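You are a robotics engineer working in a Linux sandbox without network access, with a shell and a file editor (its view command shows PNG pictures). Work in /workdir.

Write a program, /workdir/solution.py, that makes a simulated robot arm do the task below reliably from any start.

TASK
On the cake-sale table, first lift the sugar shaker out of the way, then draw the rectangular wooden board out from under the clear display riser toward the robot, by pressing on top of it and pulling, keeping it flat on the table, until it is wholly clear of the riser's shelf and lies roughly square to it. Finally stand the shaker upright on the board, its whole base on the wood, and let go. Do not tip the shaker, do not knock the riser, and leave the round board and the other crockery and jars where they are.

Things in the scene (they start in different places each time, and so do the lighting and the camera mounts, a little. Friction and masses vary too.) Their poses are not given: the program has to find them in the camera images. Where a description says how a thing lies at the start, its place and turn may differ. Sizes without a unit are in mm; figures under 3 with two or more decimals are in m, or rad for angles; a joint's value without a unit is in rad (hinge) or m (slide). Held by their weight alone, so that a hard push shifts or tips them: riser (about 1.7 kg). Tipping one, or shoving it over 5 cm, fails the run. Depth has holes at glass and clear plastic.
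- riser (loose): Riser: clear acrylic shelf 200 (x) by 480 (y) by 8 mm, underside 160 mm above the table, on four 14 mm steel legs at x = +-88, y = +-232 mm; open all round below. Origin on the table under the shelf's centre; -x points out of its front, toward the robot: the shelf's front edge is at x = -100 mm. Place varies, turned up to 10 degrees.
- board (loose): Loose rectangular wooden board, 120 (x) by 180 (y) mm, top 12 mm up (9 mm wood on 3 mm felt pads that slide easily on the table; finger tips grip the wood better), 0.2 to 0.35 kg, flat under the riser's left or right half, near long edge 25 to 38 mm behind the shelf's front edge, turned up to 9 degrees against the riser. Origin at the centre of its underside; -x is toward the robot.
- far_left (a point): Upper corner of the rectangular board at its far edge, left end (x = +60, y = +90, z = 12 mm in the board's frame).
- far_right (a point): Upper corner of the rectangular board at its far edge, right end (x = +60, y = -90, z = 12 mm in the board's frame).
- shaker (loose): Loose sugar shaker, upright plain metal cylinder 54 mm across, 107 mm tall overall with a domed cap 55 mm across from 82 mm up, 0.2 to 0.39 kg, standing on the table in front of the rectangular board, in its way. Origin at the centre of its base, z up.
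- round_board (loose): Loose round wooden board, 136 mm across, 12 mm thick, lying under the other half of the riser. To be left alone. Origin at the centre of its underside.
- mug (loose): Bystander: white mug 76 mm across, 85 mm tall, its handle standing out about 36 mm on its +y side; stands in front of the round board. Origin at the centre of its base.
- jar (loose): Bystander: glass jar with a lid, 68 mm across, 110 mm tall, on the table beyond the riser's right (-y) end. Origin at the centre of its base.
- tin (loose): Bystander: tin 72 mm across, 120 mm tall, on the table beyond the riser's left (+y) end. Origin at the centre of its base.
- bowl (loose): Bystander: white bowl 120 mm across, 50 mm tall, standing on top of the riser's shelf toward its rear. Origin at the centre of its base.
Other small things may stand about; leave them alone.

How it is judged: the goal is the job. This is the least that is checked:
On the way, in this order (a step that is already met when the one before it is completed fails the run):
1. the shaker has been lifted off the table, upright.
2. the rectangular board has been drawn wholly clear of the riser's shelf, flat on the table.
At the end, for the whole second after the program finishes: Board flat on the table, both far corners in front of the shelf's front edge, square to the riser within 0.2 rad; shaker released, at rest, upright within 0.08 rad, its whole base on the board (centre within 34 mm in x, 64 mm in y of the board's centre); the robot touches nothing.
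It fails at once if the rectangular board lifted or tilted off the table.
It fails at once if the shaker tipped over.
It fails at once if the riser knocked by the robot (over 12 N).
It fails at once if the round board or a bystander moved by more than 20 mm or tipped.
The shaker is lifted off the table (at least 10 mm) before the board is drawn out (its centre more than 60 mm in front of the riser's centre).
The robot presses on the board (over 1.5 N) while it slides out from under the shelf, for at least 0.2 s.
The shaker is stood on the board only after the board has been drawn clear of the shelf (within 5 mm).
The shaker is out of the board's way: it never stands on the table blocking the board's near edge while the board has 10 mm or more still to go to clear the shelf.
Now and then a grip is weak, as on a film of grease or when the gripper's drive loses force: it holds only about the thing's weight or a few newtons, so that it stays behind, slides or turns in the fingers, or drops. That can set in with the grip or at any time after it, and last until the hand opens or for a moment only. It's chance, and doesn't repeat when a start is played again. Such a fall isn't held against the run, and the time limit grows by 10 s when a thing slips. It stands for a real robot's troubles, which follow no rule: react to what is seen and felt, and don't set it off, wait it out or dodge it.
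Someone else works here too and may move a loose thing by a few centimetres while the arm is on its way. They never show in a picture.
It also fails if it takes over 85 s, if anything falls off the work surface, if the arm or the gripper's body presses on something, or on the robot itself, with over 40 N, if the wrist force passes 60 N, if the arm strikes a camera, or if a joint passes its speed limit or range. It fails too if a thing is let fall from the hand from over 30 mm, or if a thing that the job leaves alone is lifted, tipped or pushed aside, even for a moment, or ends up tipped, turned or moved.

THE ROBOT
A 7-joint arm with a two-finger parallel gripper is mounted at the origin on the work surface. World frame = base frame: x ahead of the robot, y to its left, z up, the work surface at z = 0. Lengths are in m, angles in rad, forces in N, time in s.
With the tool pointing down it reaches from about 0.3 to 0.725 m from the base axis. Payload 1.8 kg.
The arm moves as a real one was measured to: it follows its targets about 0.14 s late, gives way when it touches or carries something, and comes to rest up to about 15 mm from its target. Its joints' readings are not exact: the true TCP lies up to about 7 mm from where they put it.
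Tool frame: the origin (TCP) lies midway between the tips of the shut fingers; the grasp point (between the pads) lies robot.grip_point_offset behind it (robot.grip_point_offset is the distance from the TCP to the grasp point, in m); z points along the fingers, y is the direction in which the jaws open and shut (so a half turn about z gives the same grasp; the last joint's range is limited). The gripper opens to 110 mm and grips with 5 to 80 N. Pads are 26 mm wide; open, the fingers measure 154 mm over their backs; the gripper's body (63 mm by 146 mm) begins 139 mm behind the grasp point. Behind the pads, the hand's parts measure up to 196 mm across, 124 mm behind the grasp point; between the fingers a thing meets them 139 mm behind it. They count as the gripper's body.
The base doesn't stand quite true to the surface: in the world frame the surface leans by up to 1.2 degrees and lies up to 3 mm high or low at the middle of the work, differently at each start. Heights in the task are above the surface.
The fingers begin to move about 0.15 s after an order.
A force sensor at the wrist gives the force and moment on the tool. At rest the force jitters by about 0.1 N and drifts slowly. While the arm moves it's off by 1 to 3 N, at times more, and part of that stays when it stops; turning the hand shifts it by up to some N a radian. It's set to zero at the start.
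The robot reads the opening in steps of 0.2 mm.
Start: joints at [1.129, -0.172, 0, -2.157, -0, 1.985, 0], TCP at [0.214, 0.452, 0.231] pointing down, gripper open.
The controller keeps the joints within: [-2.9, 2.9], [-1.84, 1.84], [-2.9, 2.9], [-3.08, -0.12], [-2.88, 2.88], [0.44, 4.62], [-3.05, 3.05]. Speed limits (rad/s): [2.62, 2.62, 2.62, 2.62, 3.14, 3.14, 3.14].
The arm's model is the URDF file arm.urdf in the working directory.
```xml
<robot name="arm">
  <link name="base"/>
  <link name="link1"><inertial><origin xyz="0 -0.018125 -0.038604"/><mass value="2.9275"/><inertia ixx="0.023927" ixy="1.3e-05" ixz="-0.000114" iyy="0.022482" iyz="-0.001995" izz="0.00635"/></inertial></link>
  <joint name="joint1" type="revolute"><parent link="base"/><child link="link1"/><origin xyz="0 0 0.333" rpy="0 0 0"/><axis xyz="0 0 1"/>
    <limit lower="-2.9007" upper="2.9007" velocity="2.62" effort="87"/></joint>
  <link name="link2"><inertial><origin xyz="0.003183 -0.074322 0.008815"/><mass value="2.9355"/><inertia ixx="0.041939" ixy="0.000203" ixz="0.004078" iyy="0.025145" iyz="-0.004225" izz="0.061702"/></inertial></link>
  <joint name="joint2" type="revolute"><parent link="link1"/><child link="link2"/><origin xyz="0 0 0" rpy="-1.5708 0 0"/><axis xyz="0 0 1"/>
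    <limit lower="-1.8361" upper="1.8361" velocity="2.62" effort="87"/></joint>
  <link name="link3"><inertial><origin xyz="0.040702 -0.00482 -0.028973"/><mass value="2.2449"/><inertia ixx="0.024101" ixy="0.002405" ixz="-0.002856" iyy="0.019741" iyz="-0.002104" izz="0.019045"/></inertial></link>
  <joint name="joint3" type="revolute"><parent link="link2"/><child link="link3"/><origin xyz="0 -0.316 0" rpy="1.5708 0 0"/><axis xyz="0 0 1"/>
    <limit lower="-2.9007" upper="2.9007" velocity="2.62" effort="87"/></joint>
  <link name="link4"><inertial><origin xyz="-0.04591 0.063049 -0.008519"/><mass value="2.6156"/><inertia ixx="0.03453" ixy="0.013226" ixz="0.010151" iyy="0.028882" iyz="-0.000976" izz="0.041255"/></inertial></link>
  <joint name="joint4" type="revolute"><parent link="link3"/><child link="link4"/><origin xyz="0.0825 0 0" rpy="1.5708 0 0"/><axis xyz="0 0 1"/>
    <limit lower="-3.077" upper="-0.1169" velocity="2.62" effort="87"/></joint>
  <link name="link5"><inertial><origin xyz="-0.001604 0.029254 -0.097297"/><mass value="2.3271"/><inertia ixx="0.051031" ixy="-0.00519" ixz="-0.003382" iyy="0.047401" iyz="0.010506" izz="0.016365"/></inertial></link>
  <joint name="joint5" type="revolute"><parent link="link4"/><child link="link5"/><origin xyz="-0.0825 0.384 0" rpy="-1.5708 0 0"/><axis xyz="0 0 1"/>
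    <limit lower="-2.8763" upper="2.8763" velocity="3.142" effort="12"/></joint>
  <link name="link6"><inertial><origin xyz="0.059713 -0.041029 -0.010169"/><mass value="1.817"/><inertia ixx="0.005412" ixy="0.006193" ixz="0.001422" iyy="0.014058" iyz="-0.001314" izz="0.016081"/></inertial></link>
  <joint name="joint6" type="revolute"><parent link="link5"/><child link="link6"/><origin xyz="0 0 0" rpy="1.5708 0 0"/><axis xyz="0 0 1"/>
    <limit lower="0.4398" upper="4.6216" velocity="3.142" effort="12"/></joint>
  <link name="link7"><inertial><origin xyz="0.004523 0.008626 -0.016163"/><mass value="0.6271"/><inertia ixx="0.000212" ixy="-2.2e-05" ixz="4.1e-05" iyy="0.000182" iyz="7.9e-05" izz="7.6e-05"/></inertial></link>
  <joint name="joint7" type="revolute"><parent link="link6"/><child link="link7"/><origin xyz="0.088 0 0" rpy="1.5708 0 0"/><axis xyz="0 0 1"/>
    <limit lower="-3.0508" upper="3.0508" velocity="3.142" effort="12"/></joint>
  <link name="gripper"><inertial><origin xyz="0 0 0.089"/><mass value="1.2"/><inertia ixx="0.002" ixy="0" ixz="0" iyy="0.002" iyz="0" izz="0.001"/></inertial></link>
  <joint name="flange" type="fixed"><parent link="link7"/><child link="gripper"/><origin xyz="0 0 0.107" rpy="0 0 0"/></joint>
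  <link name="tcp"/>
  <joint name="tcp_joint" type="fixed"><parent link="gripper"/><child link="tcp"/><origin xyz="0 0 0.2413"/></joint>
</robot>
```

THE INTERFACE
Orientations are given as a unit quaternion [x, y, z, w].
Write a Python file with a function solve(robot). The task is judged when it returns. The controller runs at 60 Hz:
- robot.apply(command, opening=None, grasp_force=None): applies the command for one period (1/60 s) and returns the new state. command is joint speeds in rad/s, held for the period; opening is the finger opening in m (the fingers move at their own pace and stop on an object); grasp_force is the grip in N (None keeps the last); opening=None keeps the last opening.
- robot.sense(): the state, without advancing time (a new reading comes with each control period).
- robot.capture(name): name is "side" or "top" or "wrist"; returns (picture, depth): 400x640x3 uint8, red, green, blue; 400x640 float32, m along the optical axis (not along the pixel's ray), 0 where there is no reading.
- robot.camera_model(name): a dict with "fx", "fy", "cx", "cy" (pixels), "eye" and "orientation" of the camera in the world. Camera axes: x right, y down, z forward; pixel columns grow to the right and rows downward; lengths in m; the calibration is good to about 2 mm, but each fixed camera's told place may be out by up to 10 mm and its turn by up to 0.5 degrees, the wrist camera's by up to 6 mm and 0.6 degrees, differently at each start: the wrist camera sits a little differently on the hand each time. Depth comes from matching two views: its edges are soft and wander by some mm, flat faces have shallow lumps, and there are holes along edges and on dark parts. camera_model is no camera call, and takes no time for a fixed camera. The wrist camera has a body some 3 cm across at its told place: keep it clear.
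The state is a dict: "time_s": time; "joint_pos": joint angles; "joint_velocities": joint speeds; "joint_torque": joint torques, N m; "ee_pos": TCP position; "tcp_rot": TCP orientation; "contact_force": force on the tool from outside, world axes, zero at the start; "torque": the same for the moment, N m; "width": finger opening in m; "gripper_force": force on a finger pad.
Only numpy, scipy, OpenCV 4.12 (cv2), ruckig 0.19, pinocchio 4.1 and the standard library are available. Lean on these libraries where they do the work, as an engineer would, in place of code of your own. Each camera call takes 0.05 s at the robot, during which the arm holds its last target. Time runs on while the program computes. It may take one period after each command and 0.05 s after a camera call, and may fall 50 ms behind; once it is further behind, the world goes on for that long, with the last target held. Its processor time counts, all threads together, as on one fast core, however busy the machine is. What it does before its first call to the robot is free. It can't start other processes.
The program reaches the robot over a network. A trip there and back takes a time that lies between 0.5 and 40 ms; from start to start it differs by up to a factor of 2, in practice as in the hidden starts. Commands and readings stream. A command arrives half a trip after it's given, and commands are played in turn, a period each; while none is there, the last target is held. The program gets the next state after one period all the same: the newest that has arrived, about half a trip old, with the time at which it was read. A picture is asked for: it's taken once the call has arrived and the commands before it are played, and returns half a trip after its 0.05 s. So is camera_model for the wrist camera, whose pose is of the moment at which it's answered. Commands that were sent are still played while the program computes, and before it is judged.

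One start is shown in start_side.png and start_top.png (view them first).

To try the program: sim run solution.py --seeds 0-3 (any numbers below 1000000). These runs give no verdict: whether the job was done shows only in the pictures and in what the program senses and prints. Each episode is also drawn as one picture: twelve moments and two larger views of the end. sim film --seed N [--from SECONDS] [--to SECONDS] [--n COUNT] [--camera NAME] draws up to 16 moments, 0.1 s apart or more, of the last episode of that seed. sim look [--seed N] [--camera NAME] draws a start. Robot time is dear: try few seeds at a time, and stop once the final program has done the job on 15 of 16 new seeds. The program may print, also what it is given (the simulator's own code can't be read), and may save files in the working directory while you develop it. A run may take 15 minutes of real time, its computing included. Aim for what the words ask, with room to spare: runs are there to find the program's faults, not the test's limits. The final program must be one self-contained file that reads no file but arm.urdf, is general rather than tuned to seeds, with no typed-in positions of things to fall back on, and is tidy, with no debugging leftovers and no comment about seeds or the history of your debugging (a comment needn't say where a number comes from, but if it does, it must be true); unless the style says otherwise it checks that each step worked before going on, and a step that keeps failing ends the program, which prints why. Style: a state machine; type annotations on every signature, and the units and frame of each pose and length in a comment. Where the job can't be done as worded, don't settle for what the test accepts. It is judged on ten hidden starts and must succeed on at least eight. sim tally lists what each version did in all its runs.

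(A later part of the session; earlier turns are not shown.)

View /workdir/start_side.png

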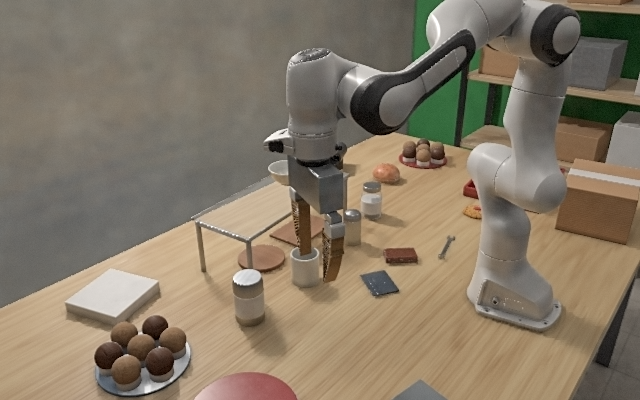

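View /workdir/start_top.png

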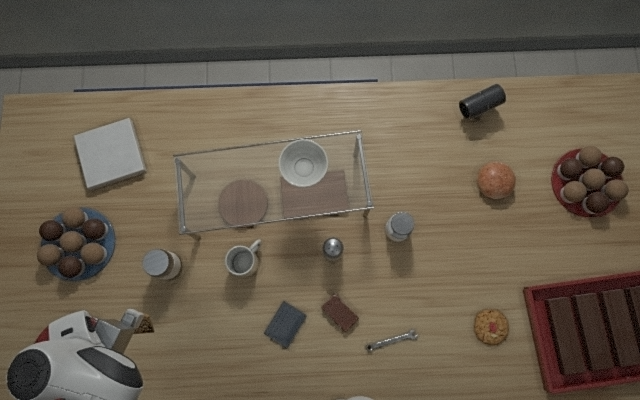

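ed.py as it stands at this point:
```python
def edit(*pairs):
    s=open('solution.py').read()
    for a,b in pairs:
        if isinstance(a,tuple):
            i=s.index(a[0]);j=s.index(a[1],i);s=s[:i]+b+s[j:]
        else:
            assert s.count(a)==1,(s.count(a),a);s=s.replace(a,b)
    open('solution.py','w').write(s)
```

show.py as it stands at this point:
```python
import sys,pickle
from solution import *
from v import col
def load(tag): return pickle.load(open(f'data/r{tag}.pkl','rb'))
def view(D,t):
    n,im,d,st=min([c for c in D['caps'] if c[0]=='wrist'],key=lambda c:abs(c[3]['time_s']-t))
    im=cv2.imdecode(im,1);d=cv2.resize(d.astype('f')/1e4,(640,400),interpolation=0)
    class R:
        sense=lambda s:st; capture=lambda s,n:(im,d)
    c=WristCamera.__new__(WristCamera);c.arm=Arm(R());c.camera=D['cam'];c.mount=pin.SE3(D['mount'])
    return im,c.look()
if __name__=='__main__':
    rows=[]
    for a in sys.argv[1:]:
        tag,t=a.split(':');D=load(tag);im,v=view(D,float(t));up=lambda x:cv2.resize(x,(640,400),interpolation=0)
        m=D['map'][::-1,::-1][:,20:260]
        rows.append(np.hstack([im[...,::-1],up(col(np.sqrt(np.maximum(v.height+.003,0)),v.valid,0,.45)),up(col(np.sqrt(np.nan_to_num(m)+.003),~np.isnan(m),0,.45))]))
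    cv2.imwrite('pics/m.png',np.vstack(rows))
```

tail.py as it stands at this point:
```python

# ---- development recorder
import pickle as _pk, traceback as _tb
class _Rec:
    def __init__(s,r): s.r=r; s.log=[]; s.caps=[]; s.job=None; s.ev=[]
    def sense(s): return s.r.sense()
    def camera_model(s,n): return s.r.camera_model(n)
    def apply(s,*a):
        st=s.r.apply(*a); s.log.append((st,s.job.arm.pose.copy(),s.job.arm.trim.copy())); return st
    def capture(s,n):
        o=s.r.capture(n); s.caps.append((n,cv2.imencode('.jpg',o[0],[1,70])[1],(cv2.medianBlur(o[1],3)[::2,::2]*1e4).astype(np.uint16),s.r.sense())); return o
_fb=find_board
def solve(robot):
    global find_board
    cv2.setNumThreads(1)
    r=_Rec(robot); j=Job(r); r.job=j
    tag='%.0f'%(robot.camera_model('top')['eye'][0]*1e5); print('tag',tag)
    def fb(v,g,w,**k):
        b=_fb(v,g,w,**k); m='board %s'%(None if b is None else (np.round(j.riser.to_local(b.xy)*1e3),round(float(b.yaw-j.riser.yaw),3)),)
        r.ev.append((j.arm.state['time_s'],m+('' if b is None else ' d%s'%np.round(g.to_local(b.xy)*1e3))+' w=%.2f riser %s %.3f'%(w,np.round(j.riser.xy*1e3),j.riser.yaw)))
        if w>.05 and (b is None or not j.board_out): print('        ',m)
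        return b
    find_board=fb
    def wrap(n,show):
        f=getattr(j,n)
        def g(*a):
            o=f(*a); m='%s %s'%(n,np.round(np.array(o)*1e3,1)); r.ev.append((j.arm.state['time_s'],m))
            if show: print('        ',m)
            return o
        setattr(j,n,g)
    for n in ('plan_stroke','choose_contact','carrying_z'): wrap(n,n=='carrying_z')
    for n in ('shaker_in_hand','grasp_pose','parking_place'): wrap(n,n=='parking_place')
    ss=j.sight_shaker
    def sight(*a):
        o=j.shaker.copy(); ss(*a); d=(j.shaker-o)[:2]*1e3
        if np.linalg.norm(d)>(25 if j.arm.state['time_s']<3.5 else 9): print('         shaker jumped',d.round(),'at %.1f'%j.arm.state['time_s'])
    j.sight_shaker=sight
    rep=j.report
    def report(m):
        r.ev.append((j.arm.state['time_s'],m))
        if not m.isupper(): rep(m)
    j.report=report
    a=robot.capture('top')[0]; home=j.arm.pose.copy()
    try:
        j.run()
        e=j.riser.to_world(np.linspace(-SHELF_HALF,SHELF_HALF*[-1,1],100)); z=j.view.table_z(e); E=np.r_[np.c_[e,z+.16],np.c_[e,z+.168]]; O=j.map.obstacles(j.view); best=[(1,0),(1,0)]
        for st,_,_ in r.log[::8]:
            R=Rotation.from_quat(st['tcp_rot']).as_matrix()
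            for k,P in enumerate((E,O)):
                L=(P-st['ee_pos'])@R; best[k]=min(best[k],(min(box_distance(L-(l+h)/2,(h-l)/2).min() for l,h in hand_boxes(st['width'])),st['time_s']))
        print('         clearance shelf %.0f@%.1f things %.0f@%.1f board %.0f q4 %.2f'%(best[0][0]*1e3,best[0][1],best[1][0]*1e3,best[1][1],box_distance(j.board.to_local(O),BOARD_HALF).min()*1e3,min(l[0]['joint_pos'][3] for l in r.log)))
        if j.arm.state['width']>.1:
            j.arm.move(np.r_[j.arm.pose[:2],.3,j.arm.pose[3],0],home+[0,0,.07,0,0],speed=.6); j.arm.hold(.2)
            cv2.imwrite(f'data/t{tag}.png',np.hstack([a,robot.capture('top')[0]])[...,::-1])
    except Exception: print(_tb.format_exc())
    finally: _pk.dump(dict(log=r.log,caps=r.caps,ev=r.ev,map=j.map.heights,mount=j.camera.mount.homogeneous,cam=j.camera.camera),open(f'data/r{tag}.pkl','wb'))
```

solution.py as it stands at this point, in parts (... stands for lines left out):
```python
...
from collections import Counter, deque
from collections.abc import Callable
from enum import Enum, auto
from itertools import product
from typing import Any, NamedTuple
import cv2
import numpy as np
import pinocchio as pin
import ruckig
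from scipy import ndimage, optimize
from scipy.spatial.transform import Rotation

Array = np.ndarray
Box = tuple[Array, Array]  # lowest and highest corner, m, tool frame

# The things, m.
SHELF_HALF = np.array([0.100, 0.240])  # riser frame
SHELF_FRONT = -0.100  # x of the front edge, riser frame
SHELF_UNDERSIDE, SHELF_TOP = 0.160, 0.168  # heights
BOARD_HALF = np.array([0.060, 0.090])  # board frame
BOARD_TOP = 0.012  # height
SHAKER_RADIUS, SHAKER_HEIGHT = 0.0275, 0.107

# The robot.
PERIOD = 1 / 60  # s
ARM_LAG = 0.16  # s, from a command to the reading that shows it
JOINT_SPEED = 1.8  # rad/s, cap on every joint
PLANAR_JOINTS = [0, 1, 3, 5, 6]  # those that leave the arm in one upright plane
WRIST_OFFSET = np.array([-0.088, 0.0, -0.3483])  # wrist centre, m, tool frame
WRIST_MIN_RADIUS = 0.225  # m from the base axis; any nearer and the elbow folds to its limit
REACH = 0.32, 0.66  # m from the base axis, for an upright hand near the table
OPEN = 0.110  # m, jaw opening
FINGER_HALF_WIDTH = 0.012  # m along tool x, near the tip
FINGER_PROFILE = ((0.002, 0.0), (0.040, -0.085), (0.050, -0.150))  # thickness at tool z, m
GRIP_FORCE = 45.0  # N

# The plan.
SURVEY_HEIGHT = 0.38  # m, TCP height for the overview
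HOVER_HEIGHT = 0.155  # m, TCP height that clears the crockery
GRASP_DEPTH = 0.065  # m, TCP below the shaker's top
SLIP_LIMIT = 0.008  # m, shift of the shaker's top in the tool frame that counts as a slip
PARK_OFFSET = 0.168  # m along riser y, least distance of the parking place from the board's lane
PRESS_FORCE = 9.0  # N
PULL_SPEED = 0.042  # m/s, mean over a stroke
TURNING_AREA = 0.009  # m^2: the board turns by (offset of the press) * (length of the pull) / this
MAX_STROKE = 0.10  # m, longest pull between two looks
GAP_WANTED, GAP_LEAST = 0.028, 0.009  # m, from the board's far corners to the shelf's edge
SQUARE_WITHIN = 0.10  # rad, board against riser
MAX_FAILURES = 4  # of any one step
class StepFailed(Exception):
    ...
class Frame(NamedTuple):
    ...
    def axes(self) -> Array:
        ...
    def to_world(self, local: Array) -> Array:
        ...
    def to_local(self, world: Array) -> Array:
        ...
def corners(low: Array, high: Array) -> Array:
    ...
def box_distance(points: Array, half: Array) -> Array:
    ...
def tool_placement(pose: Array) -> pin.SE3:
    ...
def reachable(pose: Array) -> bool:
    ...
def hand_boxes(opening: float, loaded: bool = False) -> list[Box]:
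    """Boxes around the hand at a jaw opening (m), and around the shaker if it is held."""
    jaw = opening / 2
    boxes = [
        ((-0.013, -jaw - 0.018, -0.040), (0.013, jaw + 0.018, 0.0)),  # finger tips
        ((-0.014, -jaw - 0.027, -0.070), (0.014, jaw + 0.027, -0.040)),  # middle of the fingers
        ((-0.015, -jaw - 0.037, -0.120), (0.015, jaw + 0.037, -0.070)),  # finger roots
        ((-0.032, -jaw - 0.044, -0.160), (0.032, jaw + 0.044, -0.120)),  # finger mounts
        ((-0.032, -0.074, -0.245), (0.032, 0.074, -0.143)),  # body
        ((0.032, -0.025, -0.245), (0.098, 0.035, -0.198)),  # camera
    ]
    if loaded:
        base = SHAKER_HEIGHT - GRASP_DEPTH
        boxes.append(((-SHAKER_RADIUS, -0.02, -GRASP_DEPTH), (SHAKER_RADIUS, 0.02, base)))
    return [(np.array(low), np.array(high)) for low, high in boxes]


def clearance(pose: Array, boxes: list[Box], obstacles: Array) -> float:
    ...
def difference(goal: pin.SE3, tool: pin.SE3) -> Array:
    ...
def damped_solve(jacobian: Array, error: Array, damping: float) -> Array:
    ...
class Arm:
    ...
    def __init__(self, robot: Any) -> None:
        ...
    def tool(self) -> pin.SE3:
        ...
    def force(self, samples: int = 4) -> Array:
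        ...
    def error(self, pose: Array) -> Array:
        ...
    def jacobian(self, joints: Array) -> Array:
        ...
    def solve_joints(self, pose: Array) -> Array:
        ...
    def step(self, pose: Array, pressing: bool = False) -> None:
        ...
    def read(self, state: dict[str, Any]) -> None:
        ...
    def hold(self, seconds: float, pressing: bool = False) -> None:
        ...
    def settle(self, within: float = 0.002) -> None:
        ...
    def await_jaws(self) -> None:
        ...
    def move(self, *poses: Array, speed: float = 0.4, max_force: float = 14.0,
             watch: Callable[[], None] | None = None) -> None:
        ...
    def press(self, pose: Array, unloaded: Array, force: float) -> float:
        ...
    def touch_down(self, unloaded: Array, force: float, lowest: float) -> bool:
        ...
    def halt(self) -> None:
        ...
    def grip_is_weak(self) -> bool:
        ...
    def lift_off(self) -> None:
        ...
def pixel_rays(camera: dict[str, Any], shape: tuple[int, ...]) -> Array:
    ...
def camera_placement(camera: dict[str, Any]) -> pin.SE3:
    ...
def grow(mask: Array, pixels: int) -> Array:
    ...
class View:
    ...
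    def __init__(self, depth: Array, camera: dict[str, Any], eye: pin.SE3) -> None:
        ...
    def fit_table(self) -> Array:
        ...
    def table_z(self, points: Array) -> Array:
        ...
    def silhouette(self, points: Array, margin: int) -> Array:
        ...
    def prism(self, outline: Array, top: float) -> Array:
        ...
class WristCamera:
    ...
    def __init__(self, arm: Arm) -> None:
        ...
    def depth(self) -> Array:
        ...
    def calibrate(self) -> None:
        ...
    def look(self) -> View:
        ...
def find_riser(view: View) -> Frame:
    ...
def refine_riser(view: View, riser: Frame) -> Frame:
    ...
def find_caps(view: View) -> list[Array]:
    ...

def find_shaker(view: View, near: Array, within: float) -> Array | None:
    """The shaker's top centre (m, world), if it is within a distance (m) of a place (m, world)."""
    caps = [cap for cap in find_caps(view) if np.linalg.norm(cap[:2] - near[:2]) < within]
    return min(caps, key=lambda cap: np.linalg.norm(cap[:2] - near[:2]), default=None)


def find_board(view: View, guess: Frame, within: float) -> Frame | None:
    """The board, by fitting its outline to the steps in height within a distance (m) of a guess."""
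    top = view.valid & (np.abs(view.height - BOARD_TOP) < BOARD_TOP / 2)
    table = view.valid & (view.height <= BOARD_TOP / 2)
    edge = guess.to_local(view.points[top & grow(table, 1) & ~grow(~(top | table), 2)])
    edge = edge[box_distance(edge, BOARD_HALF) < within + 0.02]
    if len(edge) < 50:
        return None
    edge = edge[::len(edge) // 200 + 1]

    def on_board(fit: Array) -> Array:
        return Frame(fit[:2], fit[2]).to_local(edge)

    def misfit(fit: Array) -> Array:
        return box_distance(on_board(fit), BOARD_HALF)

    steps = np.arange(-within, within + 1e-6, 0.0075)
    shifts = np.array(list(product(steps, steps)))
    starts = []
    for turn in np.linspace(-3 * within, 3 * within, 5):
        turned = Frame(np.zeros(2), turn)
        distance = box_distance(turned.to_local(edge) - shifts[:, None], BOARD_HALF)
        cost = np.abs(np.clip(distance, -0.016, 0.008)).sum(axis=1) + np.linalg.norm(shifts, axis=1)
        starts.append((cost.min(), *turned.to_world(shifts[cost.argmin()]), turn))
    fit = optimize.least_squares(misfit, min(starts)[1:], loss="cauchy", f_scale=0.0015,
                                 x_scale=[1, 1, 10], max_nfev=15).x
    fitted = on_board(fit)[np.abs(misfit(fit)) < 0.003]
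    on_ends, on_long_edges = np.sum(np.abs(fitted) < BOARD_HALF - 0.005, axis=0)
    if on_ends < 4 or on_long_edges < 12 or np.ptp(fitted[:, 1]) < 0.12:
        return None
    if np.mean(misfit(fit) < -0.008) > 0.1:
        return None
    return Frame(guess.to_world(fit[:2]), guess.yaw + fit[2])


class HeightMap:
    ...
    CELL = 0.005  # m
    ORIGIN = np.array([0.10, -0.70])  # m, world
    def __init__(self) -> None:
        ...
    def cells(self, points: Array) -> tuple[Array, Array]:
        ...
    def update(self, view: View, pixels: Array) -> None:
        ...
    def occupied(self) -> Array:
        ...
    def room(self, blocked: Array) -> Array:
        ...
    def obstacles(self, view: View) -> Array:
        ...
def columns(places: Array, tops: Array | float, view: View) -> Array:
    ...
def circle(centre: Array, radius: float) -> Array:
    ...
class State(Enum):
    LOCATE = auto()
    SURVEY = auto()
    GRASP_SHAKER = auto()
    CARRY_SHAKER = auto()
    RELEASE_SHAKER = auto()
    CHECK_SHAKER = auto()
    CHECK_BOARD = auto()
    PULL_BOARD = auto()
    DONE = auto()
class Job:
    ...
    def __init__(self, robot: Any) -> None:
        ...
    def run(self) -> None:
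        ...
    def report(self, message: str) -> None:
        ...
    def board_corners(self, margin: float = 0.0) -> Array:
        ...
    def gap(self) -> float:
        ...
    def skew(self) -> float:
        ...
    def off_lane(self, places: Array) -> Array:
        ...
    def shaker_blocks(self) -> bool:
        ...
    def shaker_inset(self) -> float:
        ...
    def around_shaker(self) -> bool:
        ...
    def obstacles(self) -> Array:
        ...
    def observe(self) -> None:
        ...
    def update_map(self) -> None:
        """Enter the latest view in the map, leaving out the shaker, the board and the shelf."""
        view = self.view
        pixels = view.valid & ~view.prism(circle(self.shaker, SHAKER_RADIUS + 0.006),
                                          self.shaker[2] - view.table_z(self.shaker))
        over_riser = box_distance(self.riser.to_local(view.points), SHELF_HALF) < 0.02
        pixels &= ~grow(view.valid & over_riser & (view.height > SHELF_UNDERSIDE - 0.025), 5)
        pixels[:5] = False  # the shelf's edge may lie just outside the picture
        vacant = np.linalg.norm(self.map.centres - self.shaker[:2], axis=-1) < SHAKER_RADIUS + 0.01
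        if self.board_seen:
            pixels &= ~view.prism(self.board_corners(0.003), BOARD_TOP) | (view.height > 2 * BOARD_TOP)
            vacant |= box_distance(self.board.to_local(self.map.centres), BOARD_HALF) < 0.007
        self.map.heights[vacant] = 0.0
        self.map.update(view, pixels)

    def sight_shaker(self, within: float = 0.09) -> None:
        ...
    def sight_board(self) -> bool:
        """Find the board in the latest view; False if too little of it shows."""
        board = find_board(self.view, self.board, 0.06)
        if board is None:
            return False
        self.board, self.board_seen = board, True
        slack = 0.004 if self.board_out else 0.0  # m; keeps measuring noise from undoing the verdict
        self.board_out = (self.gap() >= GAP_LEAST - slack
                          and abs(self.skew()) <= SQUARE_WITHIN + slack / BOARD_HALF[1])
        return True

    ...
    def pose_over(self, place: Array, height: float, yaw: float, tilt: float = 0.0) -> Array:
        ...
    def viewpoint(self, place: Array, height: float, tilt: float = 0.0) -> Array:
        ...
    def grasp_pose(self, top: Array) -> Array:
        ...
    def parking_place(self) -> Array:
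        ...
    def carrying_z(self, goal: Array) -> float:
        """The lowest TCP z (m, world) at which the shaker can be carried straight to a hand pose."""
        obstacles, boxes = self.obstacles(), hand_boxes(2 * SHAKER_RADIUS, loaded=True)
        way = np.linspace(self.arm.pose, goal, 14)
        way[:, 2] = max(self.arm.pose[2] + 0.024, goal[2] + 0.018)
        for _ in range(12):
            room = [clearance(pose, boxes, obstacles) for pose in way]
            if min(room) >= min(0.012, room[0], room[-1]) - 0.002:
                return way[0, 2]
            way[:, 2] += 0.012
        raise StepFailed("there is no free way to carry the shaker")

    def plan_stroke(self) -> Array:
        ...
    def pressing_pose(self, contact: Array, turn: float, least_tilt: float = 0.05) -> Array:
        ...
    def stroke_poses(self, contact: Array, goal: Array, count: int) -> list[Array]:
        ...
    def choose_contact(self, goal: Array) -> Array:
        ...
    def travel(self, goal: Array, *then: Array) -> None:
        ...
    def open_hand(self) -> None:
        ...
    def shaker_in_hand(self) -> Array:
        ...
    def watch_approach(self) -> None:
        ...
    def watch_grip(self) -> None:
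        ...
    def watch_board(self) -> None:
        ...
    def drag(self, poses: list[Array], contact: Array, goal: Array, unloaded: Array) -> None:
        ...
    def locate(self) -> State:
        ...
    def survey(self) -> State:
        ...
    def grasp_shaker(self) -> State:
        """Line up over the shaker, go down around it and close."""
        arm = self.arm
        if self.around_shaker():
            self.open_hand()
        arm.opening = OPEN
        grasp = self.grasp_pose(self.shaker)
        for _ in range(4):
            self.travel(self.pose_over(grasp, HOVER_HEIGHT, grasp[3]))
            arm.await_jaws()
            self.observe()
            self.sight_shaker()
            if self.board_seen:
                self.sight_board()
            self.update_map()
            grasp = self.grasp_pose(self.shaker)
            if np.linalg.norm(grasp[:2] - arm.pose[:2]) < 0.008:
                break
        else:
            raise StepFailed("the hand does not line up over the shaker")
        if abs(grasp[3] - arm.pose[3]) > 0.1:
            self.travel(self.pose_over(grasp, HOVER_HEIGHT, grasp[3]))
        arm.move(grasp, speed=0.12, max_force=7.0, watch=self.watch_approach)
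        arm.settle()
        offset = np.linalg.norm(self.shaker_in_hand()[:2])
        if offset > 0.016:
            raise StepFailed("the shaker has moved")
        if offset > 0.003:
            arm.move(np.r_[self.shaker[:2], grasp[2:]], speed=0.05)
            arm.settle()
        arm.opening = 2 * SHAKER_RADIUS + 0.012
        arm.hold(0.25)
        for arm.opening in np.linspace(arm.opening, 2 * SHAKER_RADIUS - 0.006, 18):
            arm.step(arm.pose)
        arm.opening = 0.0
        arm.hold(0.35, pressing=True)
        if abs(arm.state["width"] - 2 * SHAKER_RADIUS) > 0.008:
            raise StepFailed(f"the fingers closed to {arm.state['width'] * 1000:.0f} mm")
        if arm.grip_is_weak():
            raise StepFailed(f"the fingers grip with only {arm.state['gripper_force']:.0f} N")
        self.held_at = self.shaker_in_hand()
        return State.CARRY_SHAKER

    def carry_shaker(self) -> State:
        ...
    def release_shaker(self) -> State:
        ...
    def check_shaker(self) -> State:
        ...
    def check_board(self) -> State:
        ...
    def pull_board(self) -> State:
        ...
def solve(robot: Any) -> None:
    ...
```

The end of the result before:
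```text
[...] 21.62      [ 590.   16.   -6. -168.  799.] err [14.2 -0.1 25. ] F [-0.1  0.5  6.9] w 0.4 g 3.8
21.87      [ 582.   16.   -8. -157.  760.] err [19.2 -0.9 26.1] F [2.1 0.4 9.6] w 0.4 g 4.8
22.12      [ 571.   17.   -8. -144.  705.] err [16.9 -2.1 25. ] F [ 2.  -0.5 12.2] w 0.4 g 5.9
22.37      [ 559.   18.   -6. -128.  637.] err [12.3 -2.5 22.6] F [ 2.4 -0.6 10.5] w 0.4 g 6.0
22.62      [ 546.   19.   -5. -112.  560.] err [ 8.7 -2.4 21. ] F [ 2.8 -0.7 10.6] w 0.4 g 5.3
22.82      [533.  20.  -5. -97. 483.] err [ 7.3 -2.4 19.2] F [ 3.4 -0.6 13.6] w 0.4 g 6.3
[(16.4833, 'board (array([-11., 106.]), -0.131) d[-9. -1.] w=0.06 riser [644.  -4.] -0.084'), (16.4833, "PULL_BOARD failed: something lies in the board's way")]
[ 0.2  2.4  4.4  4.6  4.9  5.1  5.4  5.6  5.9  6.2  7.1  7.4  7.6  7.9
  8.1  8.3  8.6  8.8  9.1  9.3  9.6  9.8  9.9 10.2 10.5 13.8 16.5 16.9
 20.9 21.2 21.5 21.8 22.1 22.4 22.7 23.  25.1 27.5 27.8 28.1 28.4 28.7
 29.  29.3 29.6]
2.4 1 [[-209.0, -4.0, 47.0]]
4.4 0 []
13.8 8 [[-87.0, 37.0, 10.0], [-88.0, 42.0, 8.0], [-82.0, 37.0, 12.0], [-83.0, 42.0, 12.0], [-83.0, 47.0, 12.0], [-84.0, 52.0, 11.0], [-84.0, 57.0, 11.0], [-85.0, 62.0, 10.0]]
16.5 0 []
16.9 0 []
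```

```bash
cd /workdir; python3 - <<'E'
from ed import edit
edit(
('''            vacant |= box_distance(self.board.to_local(self.map.centres), BOARD_HALF) < 0.007
''','''            vacant |= box_distance(self.board.to_local(self.map.centres), BOARD_HALF) < 0.007
        else:
            pixels &= ~over_riser | (view.height > 2 * BOARD_TOP)
'''),
("self.board_corners(0.003)","self.board_corners(0.005)"),
("((-0.032, -jaw - 0.044, -0.160), (0.032, jaw","((-0.024, -jaw - 0.044, -0.160), (0.024, jaw"),
("def find_board(view: View, guess: Frame, within: float)","def find_board(view: View, guess: Frame, within: float = 0.06)"),
("find_board(self.view, self.board, 0.06)","find_board(self.view, self.board)"),
("np.linspace(-3 * within, 3 * within, 5)","np.linspace(-0.36, 0.36, 9)"),
("max(self.arm.pose[2] + 0.024,","max(self.gripped_z + 0.024,"),
("        self.held_at = self.shaker_in_hand()\n","        self.held_at, self.gripped_z = self.shaker_in_hand(), arm.pose[2]\n"),
("m, tool frame\n\n    def __init__","m, tool frame\n    gripped_z: float  # the TCP's z at that moment, m, world\n\n    def __init__"),
)
s=open('tail.py').read().replace("def fb(v,g,w,**k)","def fb(v,g,w=.06,**k)");open('tail.py','w').write(s)
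E
python3 - <<'E'
from show import *
for tag in('27250','32943','33513'):
    D=load(tag);o=[]
    for c in D['caps']:
        st=c[3]
        if c[0]=='wrist' and st['width']<.005 and st['ee_pos'][2]<.04:
            v=view(D,st['time_s'])[1];k=v.valid&(v.height>.006)&(v.height<.03)&(np.linalg.norm(v.points[...,:2]-st['ee_pos'][:2],axis=-1)<.1)
            k=ndimage.binary_erosion(k,iterations=4)
            if k.sum()>30:o.append(tuple((np.percentile(v.height[k],[50,97])*1e3).round(1).tolist()))
    print(tag,o)
E
awk 'length>105' solution.py; sed -n '/^class Job/,$p' solution.py
```

```text
27250 [(11.8, 12.5), (11.8, 12.5), (11.9, 12.5), (11.9, 12.6), (11.8, 12.5), (11.7, 12.4), (11.7, 12.3), (11.8, 12.3), (11.9, 12.3), (11.9, 12.3), (11.9, 12.3), (11.8, 12.2), (11.9, 12.3), (11.8, 12.3), (11.9, 12.3), (11.9, 12.3), (12.0, 12.4)]
32943 [(12.0, 12.7), (12.0, 12.8), (11.8, 12.5), (11.8, 12.6), (11.9, 12.6), (11.8, 12.5), (11.9, 12.5), (11.9, 12.4), (12.0, 12.5), (12.0, 12.4), (12.0, 12.4), (11.9, 12.3), (12.0, 12.4), (11.9, 12.4), (11.9, 12.3), (12.0, 12.4), (12.0, 12.4), (12.0, 12.5), (12.0, 12.5)]
33513 [(11.8, 12.5), (11.9, 12.5), (11.8, 12.4), (11.9, 12.5), (11.7, 12.3), (11.8, 12.5), (11.8, 12.4), (11.8, 12.3), (12.0, 12.4), (11.9, 12.4), (11.9, 12.4), (11.8, 12.3), (11.8, 12.2), (11.9, 12.4), (11.8, 12.3), (11.9, 12.3), (11.9, 12.4), (11.9, 12.4)]
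class Job:
    """The state machine: each step returns the next state or raises StepFailed."""

    view: View  # the latest one taken at rest
    riser: Frame
    board: Frame  # until board_seen, only the middle of its half of the riser
    shaker: Array  # top centre, m, world
    held_at: Array  # the shaker's top centre when gripped, m, tool frame
    gripped_z: float  # the TCP's z at that moment, m, world

    def __init__(self, robot: Any) -> None:
        self.arm = Arm(robot)
        self.camera = WristCamera(self.arm)
        self.map = HeightMap()
        self.board_seen = False
        self.board_out = False  # seen clear of the shelf and square to it
        self.failures = Counter()

    def run(self) -> None:
        steps = {  # state: (its step, the states that follow its failures, in turn)
            State.LOCATE: (self.locate, [State.LOCATE]),
            State.SURVEY: (self.survey, [State.SURVEY]),
            State.GRASP_SHAKER: (self.grasp_shaker, [State.GRASP_SHAKER, State.SURVEY]),
            State.CARRY_SHAKER: (self.carry_shaker, [State.RELEASE_SHAKER]),
            State.RELEASE_SHAKER: (self.release_shaker, [State.RELEASE_SHAKER]),
            State.CHECK_SHAKER: (self.check_shaker, [State.CHECK_SHAKER, State.SURVEY]),
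            State.CHECK_BOARD: (self.check_board, [State.CHECK_BOARD]),
            State.PULL_BOARD: (self.pull_board, [State.CHECK_BOARD]),
        }
        visits = Counter()
        state = State.LOCATE
        while state is not State.DONE:
            step, recoveries = steps[state]
            self.report(state.name)
            visits[state] += 1
            if visits[state] > 3 * MAX_FAILURES:
                self.report(f"giving up: {state.name} keeps coming round without progress")
                return
            try:
                state = step()
            except StepFailed as failure:
                self.failures[state] += 1
                self.report(f"{state.name} failed: {failure}")
                if self.failures[state] >= MAX_FAILURES:
                    self.report(f"giving up: {state.name} keeps failing")
                    return
                state = recoveries[(self.failures[state] - 1) % len(recoveries)]
        self.report(f"done: board {self.gap() * 1000:.0f} mm clear of the shelf, turned "
                    f"{self.skew():.3f} rad; shaker at "
                    f"{np.round(self.board.to_local(self.shaker) * 1000)} mm on the board")

    def report(self, message: str) -> None:
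        print(f"{self.arm.state['time_s']:5.1f} s  {message}")

    # ------------------------------------------------------------ what is known

    def board_corners(self, margin: float = 0.0) -> Array:
        """m, world."""
        return self.board.to_world(corners(-BOARD_HALF - margin, BOARD_HALF + margin))

    def gap(self) -> float:
        """How far (m) the board's farthest corner lies in front of the shelf's edge."""
        return SHELF_FRONT - self.riser.to_local(self.board_corners())[:, 0].max()

    def skew(self) -> float:
        """The board's turn against the riser, rad."""
        return self.board.yaw - self.riser.yaw

    def off_lane(self, places: Array) -> Array:
        """Sideways distance (m) of places (m, world) from the middle of the board's way out."""
        return np.abs(self.riser.to_local(places)[..., 1] - self.riser.to_local(self.board.xy)[1])

    def shaker_blocks(self) -> bool:
        return bool(self.off_lane(self.shaker) < BOARD_HALF[1] + SHAKER_RADIUS + 0.025)

    def shaker_inset(self) -> float:
        """How far (m) the shaker's axis lies inside the board's outline."""
        return -float(box_distance(self.board.to_local(self.shaker), BOARD_HALF))

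    def around_shaker(self) -> bool:
        """Whether the fingers are down beside the shaker."""
        offset = self.arm.pose[:3] - self.shaker
        return bool(offset[2] < 0 and np.linalg.norm(offset[:2]) < OPEN)

    def obstacles(self) -> Array:
        """What an upright hand must keep clear of (m, world); the shelf's edge counts as a wall."""
        edge = self.riser.to_world(np.linspace(-SHELF_HALF, SHELF_HALF * [-1, 1], 60))
        return np.r_[self.map.obstacles(self.view), columns(edge, SHELF_TOP, self.view)]

    def observe(self) -> None:
        """Take a wrist view at rest and correct the riser's place by it."""
        self.view = self.camera.look()
        self.riser = refine_riser(self.view, self.riser)

    def update_map(self) -> None:
        """Enter the latest view in the map, leaving out the shaker, the board and the shelf."""
        view = self.view
        pixels = view.valid & ~view.prism(circle(self.shaker, SHAKER_RADIUS + 0.006),
                                          self.shaker[2] - view.table_z(self.shaker))
        over_riser = box_distance(self.riser.to_local(view.points), SHELF_HALF) < 0.02
        pixels &= ~grow(view.valid & over_riser & (view.height > SHELF_UNDERSIDE - 0.025), 5)
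        pixels[:5] = False  # the shelf's edge may lie just outside the picture
        vacant = np.linalg.norm(self.map.centres - self.shaker[:2], axis=-1) < SHAKER_RADIUS + 0.01
        if self.board_seen:
            pixels &= ~view.prism(self.board_corners(0.005), BOARD_TOP) | (view.height > 2 * BOARD_TOP)
            vacant |= box_distance(self.board.to_local(self.map.centres), BOARD_HALF) < 0.007
        else:
            pixels &= ~over_riser | (view.height > 2 * BOARD_TOP)
        self.map.heights[vacant] = 0.0
        self.map.update(view, pixels)

    def sight_shaker(self, within: float = 0.09) -> None:
        """Find the standing shaker in the latest view, within a distance (m) of where it was."""
        shaker = find_shaker(self.view, self.shaker, within)
        if shaker is None:
            raise StepFailed("no upright shaker is seen near where it was")
        self.shaker = shaker

    def sight_board(self) -> bool:
        """Find the board in the latest view; False if too little of it shows."""
        board = find_board(self.view, self.board)
        if board is None:
            return False
        self.board, self.board_seen = board, True
        slack = 0.004 if self.board_out else 0.0  # m; keeps measuring noise from undoing the verdict
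        self.board_out = (self.gap() >= GAP_LEAST - slack
                          and abs(self.skew()) <= SQUARE_WITHIN + slack / BOARD_HALF[1])
        return True

    # ------------------------------------------------------------ planning

    def pose_over(self, place: Array, height: float, yaw: float, tilt: float = 0.0) -> Array:
        """The hand pose with the TCP at a height (m) over a place (m, world)."""
        return np.r_[place[:2], self.view.table_z(place) + height, yaw, tilt]

    def viewpoint(self, place: Array, height: float, tilt: float = 0.0) -> Array:
        """A hand pose square to the riser over a place (m, riser frame), moved out into reach."""
        pose = self.pose_over(self.riser.to_world(place), height, self.riser.yaw, tilt)
        while not reachable(pose):
            pose[:2] += 0.003 * self.riser.axes()[:, 0]
        return pose

    def grasp_pose(self, top: Array) -> Array:
        """The hand pose with most room to open around a shaker whose top is given (m, world)."""
        obstacles, boxes = self.obstacles(), hand_boxes(OPEN)
        turns = np.linspace(-np.pi / 2, np.pi / 2, 13)
        poses = np.array([[*top[:2], top[2] - GRASP_DEPTH, self.riser.yaw + turn, 0] for turn in turns])
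        room = np.array([clearance(pose, boxes, obstacles) for pose in poses])
        best = np.argmax(np.minimum(room, 0.022) - 0.004 * np.abs(turns)
                         - 0.003 * np.abs(poses[:, 3] - self.arm.pose[3]))
        if room[best] < 0:
            raise StepFailed("there is no room for the fingers around the shaker")
        return poses[best]

    def parking_place(self) -> Array:
        """A free place (m, world) beside the board's lane, with a free way there and back."""
        grid, occupied = self.map, self.map.occupied()
        room = grid.room(occupied)
        tall_room = grid.room(grid.heights > 0.035)
        seen_room = grid.room(ndimage.binary_opening(np.isnan(grid.heights), np.ones((3, 3))))
        radius = np.linalg.norm(grid.centres, axis=-1)
        free = ((room > SHAKER_RADIUS + 0.015) & (seen_room > SHAKER_RADIUS + 0.005)
                & (tall_room > 0.06) & (radius > REACH[0] + 0.02) & (radius < REACH[1])
                & (self.riser.to_local(grid.centres)[..., 0] < SHELF_FRONT - 0.08)
                & (self.off_lane(grid.centres) > PARK_OFFSET))
        if not free.any():
            raise StepFailed("there is no free place to stand the shaker")
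        places = grid.centres[free]
        cost = (4 * np.maximum(0.115 - tall_room[free], 0) + 4 * np.maximum(0.07 - room[free], 0)
                + 3 * np.maximum(PARK_OFFSET + 0.035 - self.off_lane(places), 0))
        drawn_out = [SHELF_FRONT - GAP_WANTED - BOARD_HALF[0], self.riser.to_local(self.board.xy)[1]]
        passage = np.minimum.reduce([room, tall_room - 0.025, seen_room + 0.025])
        for end in (self.shaker[:2], self.riser.to_world(np.array(drawn_out))):
            way = grid.cells(np.linspace(places, end, 20))
            cost += np.linalg.norm(places - end, axis=1) / 2
            cost += np.clip(5 * (0.055 - passage[way].min(axis=0)), 0, 0.25)
            cost += 100 * np.maximum(REACH[0] - radius[way].min(axis=0), 0)
        return places[np.argmin(cost)]

    def carrying_z(self, goal: Array) -> float:
        """The lowest TCP z (m, world) at which the shaker can be carried straight to a hand pose."""
        obstacles, boxes = self.obstacles(), hand_boxes(2 * SHAKER_RADIUS, loaded=True)
        way = np.linspace(self.arm.pose, goal, 14)
        way[:, 2] = max(self.gripped_z + 0.024, goal[2] + 0.018)
        for _ in range(12):
            room = [clearance(pose, boxes, obstacles) for pose in way]
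            if min(room) >= min(0.012, room[0], room[-1]) - 0.002:
                return way[0, 2]
            way[:, 2] += 0.012
        raise StepFailed("there is no free way to carry the shaker")

    def plan_stroke(self) -> Array:
        """Where (m, riser frame) the next stroke is to leave the board's centre."""
        start = self.riser.to_local(self.board.xy)
        things = np.r_[self.map.centres[self.map.occupied()], circle(self.shaker, SHAKER_RADIUS)]
        things = self.riser.to_local(things[self.off_lane(things) < 0.16])
        things = things[(things[:, 0] > SHELF_FRONT - 0.25) & (things[:, 0] < start[0] + 0.08)]
        plans = []
        for gap, drift in product(np.linspace(GAP_LEAST + 0.006, GAP_WANTED, 3),
                                  np.linspace(-0.042, 0.042, 15)):
            length = max(start[0] - (SHELF_FRONT - gap - BOARD_HALF[0]), 0.2 * abs(self.skew()), 0.01)
            stroke = length if length < MAX_STROKE + 0.02 else min(MAX_STROKE, length / 2)
            room = []
            for pulled in np.linspace(0, length, 11)[1:]:
                share = min(pulled / stroke, 1.0)
                board = Frame(start + [-pulled, drift * share], self.skew() * (1 - share))
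                room.append(box_distance(board.to_local(things), BOARD_HALF).min(initial=1.0))
            cost = (np.sum(np.maximum(0.025 - np.array(room), 0) ** 2)
                    + 0.02 * drift ** 2 + 0.5 * (GAP_WANTED - gap) ** 2)
            plans.append((cost, min(room), stroke, drift))
        _, least_room, stroke, drift = min(plans)
        if least_room < -0.003:
            raise StepFailed("something lies in the board's way")
        return start + [-stroke, drift]

    def pressing_pose(self, contact: Array, turn: float, least_tilt: float = 0.05) -> Array:
        """The hand pose with the shut tips' lower edge on the board at a point (m, riser frame).

        The hand is turned against the riser (rad), and tilted (rad) enough to clear the shelf.
        """
        depth, headroom = contact[0] - SHELF_FRONT, SHELF_UNDERSIDE - BOARD_TOP
        keep_off = FINGER_HALF_WIDTH + 0.032 + 0.075 * abs(turn) + 0.026  # tip, body, its turn, spare
        tilt = np.arctan2(depth, headroom) + np.arcsin(keep_off / np.hypot(depth, headroom))
        pose = self.pose_over(self.riser.to_world(contact), BOARD_TOP, self.riser.yaw + turn,
                              max(tilt, least_tilt))
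        pose[:3] += FINGER_HALF_WIDTH * tool_placement(pose).rotation[:, 0]
        return pose

    def stroke_poses(self, contact: Array, goal: Array, count: int) -> list[Array]:
        """Hand poses pressing a point (m, board frame) as the board goes to a goal (m, riser frame)."""
        start, end = self.riser.to_local(self.board.to_world(contact)), goal + contact
        shares = (1 - np.cos(np.linspace(0, np.pi, count))) / 2
        tilts = self.pressing_pose(start, 0.0)[4], self.pressing_pose(end, -self.skew())[4]
        return [self.pressing_pose(start + (end - start) * share, -self.skew() * share,
                                   np.interp(share, [0, 1], tilts)) for share in shares]

    def choose_contact(self, goal: Array) -> Array:
        """Where to press (m, board frame): toward the end that lags, as far as the hand has room."""
        centre = self.riser.to_local(self.board.xy)
        along = np.clip(SHELF_FRONT - 0.03 - centre[0], 0.025 - BOARD_HALF[0], -0.012)
        across = np.clip(-TURNING_AREA * self.skew() / (centre[0] - goal[0]), -0.04, 0.04)
        obstacles = np.r_[self.map.obstacles(self.view),
                          columns(circle(self.shaker, SHAKER_RADIUS), SHAKER_HEIGHT, self.view)]
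        for offset in sorted(np.r_[across, np.linspace(-0.03, 0.03, 7)], key=lambda y: abs(y - across)):
            contact = np.array([along, offset])
            if all(clearance(pose, hand_boxes(0.0), obstacles) > 0.006
                   for pose in self.stroke_poses(contact, goal, 6)):
                return contact
        raise StepFailed("there is no room for the hand over the board")

    # ------------------------------------------------------------ shared moves

    def travel(self, goal: Array, *then: Array) -> None:
        """Go straight up to hover height if lower, across to a hand pose, and on through others."""
        above = self.pose_over(self.arm.pose, HOVER_HEIGHT, self.arm.pose[3])
        place = self.riser.to_local(above)
        above[:2] = self.riser.to_world(np.minimum(place, [SHELF_FRONT - 0.04, np.inf]))
        rise = [above] if self.arm.pose[2] < above[2] - 0.01 else []
        self.arm.move(*rise, goal, *then)
        self.arm.settle(0.004)

    def open_hand(self) -> None:
        """Open gradually, so that a shaker between the fingers settles on its base."""
        self.arm.opening = self.arm.state["width"]
        for _ in range(90):
            if self.arm.state["width"] > OPEN - 0.015:
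                self.arm.opening = OPEN
                return
            self.arm.opening = min(OPEN, self.arm.opening + 0.08 * PERIOD)
            self.arm.step(self.arm.pose, pressing=True)
        raise StepFailed("the hand does not open")

    def shaker_in_hand(self) -> Array:
        """Look for the shaker's top centre between the fingers; m, tool frame."""
        view = self.camera.look()
        shaker = find_shaker(view, self.arm.tool().translation, 0.06)
        if shaker is None:
            raise StepFailed("the shaker is not between the fingers")
        self.shaker = shaker
        return self.arm.tool().actInv(shaker)

    def watch_approach(self) -> None:
        if np.linalg.norm(self.shaker_in_hand()[:2]) > 0.016:
            raise StepFailed("the shaker has moved")

    def watch_grip(self) -> None:
        try:
            slip = np.linalg.norm(self.shaker_in_hand() - self.held_at)
            if slip > SLIP_LIMIT:
                raise StepFailed(f"the shaker slipped by {slip * 1000:.0f} mm in the fingers")
        except StepFailed:
            self.arm.halt()
            raise

    def watch_board(self) -> None:
        """Fail if bare table shows where the finger tips should have the near part of the board."""
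        view = self.camera.look()
        table = self.board.to_local(view.points[view.valid & (view.height < BOARD_TOP / 3)])
        if np.sum((box_distance(table, BOARD_HALF) < -0.009) & (table[:, 0] < 0.03)) > 12:
            raise StepFailed("the board does not keep its place under the finger tips")

    def drag(self, poses: list[Array], contact: Array, goal: Array, unloaded: Array) -> None:
        """Follow hand poses, pressing a point (m, board frame), to a goal (m, riser frame)."""
        arm, start_yaw = self.arm, self.board.yaw
        sunk = arm.pose[2] - poses[0][2]  # m, world z
        to_go = deque(maxlen=10)  # m along riser x, over the last few periods
        for tick, pose in enumerate([poses[0]] * 20 + poses + [poses[-1]] * 45):
            tips = arm.tool().act(np.array([-FINGER_HALF_WIDTH, 0.0, 0.0]))
            yaw = start_yaw + pose[3] - poses[0][3]
            self.board = Frame(Frame(tips[:2], yaw).to_world(-contact), yaw)
            to_go.append(self.riser.to_local(self.board.xy)[0] - goal[0])
            if to_go[-1] < to_go[0] - to_go[-1] + 0.0005:  # the arm coasts the rest
                return
            if tick % 15 == 0:
                self.watch_board()
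            lean = max(arm.pose[4] - pose[4] - 0.012, 0.0)  # rad; the approach's extra tilt runs out
            sunk += arm.press(pose + [0, 0, sunk, 0, lean], unloaded, PRESS_FORCE)
            if np.linalg.norm((arm.force(8) - unloaded)[:2]) > 1.4 * PRESS_FORCE:
                raise StepFailed("the board is caught on something")

    # ------------------------------------------------------------ the steps

    def locate(self) -> State:
        """Find the riser and the shaker from above; the board lies behind the shaker."""
        camera = self.arm.robot.camera_model("top")
        depth = cv2.medianBlur(self.arm.robot.capture("top")[1], 3)
        self.view = View(depth, camera, camera_placement(camera))
        self.riser = find_riser(self.view)
        in_front = [cap for cap in find_caps(self.view) if box_distance(
            self.riser.to_local(cap) - [SHELF_FRONT - 0.1, 0], np.array([0.1, SHELF_HALF[1]])) < 0]
        if len(in_front) != 1:
            raise StepFailed(f"{len(in_front)} things like the shaker stand in front of the riser")
        self.shaker = in_front[0]
        side = np.sign(self.riser.to_local(self.shaker)[1])
        self.board = Frame(self.riser.to_world(SHELF_HALF * [0, 0.45 * side]), self.riser.yaw)
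        self.camera.calibrate()
        return State.SURVEY

    def survey(self) -> State:
        """Map the table in front of the riser with the wrist camera."""
        if self.around_shaker():
            self.open_hand()
            self.travel(self.pose_over(self.arm.pose, HOVER_HEIGHT, self.arm.pose[3]))
        lane = self.riser.to_local(self.board.xy)[1]
        self.arm.opening = 0.0
        self.travel(self.viewpoint(np.array([SHELF_FRONT - 0.145, lane]), SURVEY_HEIGHT))
        self.observe()
        self.sight_shaker(0.15)
        self.update_map()
        return State.GRASP_SHAKER

    def grasp_shaker(self) -> State:
        """Line up over the shaker, go down around it and close."""
        arm = self.arm
        if self.around_shaker():
            self.open_hand()
        arm.opening = OPEN
        grasp = self.grasp_pose(self.shaker)
        for _ in range(4):
            self.travel(self.pose_over(grasp, HOVER_HEIGHT, grasp[3]))
            arm.await_jaws()
            self.observe()
            self.sight_shaker()
            if self.board_seen:
                self.sight_board()
            self.update_map()
            grasp = self.grasp_pose(self.shaker)
            if np.linalg.norm(grasp[:2] - arm.pose[:2]) < 0.008:
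                break
        else:
            raise StepFailed("the hand does not line up over the shaker")
        if abs(grasp[3] - arm.pose[3]) > 0.1:
            self.travel(self.pose_over(grasp, HOVER_HEIGHT, grasp[3]))
        arm.move(grasp, speed=0.12, max_force=7.0, watch=self.watch_approach)
        arm.settle()
        offset = np.linalg.norm(self.shaker_in_hand()[:2])
        if offset > 0.016:
            raise StepFailed("the shaker has moved")
        if offset > 0.003:
            arm.move(np.r_[self.shaker[:2], grasp[2:]], speed=0.05)
            arm.settle()
        arm.opening = 2 * SHAKER_RADIUS + 0.012
        arm.hold(0.25)
        for arm.opening in np.linspace(arm.opening, 2 * SHAKER_RADIUS - 0.006, 18):
            arm.step(arm.pose)
        arm.opening = 0.0
        arm.hold(0.35, pressing=True)
        if abs(arm.state["width"] - 2 * SHAKER_RADIUS) > 0.008:
            raise StepFailed(f"the fingers closed to {arm.state['width'] * 1000:.0f} mm")
        if arm.grip_is_weak():
            raise StepFailed(f"the fingers grip with only {arm.state['gripper_force']:.0f} N")
        self.held_at, self.gripped_z = self.shaker_in_hand(), arm.pose[2]
        return State.CARRY_SHAKER

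    def carry_shaker(self) -> State:
        """Lift the shaker and carry it low: over the board if that is out, else out of its way."""
        arm = self.arm
        onto_board = self.board_out
        place, support = (self.board.xy, BOARD_TOP) if onto_board else (self.parking_place(), 0.0)
        goal = self.grasp_pose(np.r_[place, self.view.table_z(place) + support + SHAKER_HEIGHT])
        goal[2] = self.carrying_z(goal)
        arm.move(np.r_[arm.pose[:2], goal[2], arm.pose[3:]], speed=0.08, watch=self.watch_grip)
        arm.settle(0.005)
        self.watch_grip()
        if self.shaker[2] - self.view.table_z(self.shaker) < SHAKER_HEIGHT + 0.012:
            raise StepFailed("the shaker did not come off the table")
        arm.move(goal, speed=0.13, watch=self.watch_grip)
        arm.settle(0.004)
        self.observe()
        if onto_board and self.sight_board():
            if not self.board_out or np.linalg.norm(self.board.xy - place) > 0.012:
                return State.CARRY_SHAKER
        return State.RELEASE_SHAKER

    def release_shaker(self) -> State:
        """Lower the shaker until it stands, never astride the board's edge, and let go."""
        arm = self.arm
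        arm.hold(0.25)
        if arm.state["width"] < SHAKER_RADIUS:
            self.report("the shaker has left the fingers")
            return State.CHECK_SHAKER
        self.observe()
        seen = find_shaker(self.view, arm.pose, 0.06)
        if seen is not None:
            self.shaker = seen
        base = self.shaker[2] - self.view.table_z(self.shaker) - SHAKER_HEIGHT  # height, m
        over_board = self.board_seen and self.shaker_inset() > -SHAKER_RADIUS and base > BOARD_TOP / 2
        support = BOARD_TOP if over_board else 0.0  # height, m
        if over_board and self.shaker_inset() < 0.7 * SHAKER_RADIUS:
            inner = BOARD_HALF - SHAKER_RADIUS
            place = self.board.to_world(np.clip(self.board.to_local(self.shaker), -inner, inner))
            arm.move(arm.pose + np.r_[place - self.shaker[:2], 0, 0, 0], speed=0.05)
            arm.settle()
        if seen is None or base > support + 0.002:
            lowest = self.view.table_z(arm.pose) + support + SHAKER_HEIGHT - GRASP_DEPTH - 0.008
            if not arm.touch_down(arm.force(12), 5.0, lowest):
                self.shaker_in_hand()
                if self.shaker[2] - self.view.table_z(self.shaker) > support + SHAKER_HEIGHT + 0.005:
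                    raise StepFailed("the shaker does not come down on anything")
        self.open_hand()
        return State.CHECK_SHAKER

    def check_shaker(self) -> State:
        """Rise, see where the shaker stands and decide what is still to do."""
        self.travel(self.pose_over(self.arm.pose, HOVER_HEIGHT + 0.01, self.arm.pose[3]))
        self.arm.opening = OPEN
        self.arm.await_jaws()
        self.observe()
        self.sight_shaker()
        if self.board_seen and not self.sight_board() and self.shaker_inset() > 0:
            raise StepFailed("the board is not seen under the shaker")
        self.update_map()
        if self.board_out:
            return State.DONE if self.shaker_inset() > SHAKER_RADIUS + 0.008 else State.GRASP_SHAKER
        return State.GRASP_SHAKER if self.shaker_blocks() else State.CHECK_BOARD

    def check_board(self) -> State:
        """Look at the board: from above once it is out, else from low down under the shelf's edge."""
        centre = self.riser.to_local(self.board.xy)
        above = self.viewpoint(np.array([SHELF_FRONT - 0.10, centre[1]]), HOVER_HEIGHT)
        self.arm.opening = 0.05  # m; the board's near edge shows between the fingers
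        if (self.gap() > -0.03) != (self.failures[State.CHECK_BOARD] == 2):  # third try: other view
            self.travel(above)
        else:
            tilt = np.interp(self.gap(), [-0.12, -0.07], [0.52, 0.15])
            in_front = min(SHELF_FRONT - 0.045, centre[0] - BOARD_HALF[0])
            low = self.viewpoint(np.array([in_front, centre[1]]), 0.038, tilt)
            if self.arm.pose[2] > above[2] - 0.05:
                self.travel(above, low)
            else:
                self.arm.move(low)
                self.arm.settle(0.004)
        self.arm.await_jaws()
        self.observe()
        if not self.sight_board():
            raise StepFailed("the rectangular board is not seen")
        self.update_map()
        return State.GRASP_SHAKER if self.board_out or self.shaker_blocks() else State.PULL_BOARD

    def pull_board(self) -> State:
        """Press the shut finger tips on the board, draw it one stroke and lift them off."""
        arm = self.arm
        goal = self.plan_stroke()
        contact = self.choose_contact(goal)
        length = np.linalg.norm(goal - self.riser.to_local(self.board.xy))
        poses = self.stroke_poses(contact, goal, round(max(length / PULL_SPEED, 0.8) / PERIOD))
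        arm.opening = 0.0
        arm.move(poses[0] + [0, 0, 0.017, 0, 0.05 * poses[0][4]], speed=0.15, max_force=8.0)
        arm.settle(0.003)
        arm.await_jaws()
        unloaded = arm.force(12)
        try:
            if not arm.touch_down(unloaded, 3.0, poses[0][2] - 0.009):
                raise StepFailed("the finger tips did not meet the board")
            self.drag(poses, contact, goal, unloaded)
        finally:
            arm.lift_off()
        return State.CHECK_BOARD


def solve(robot: Any) -> None:
    cv2.setNumThreads(1)
    Job(robot).run()
```

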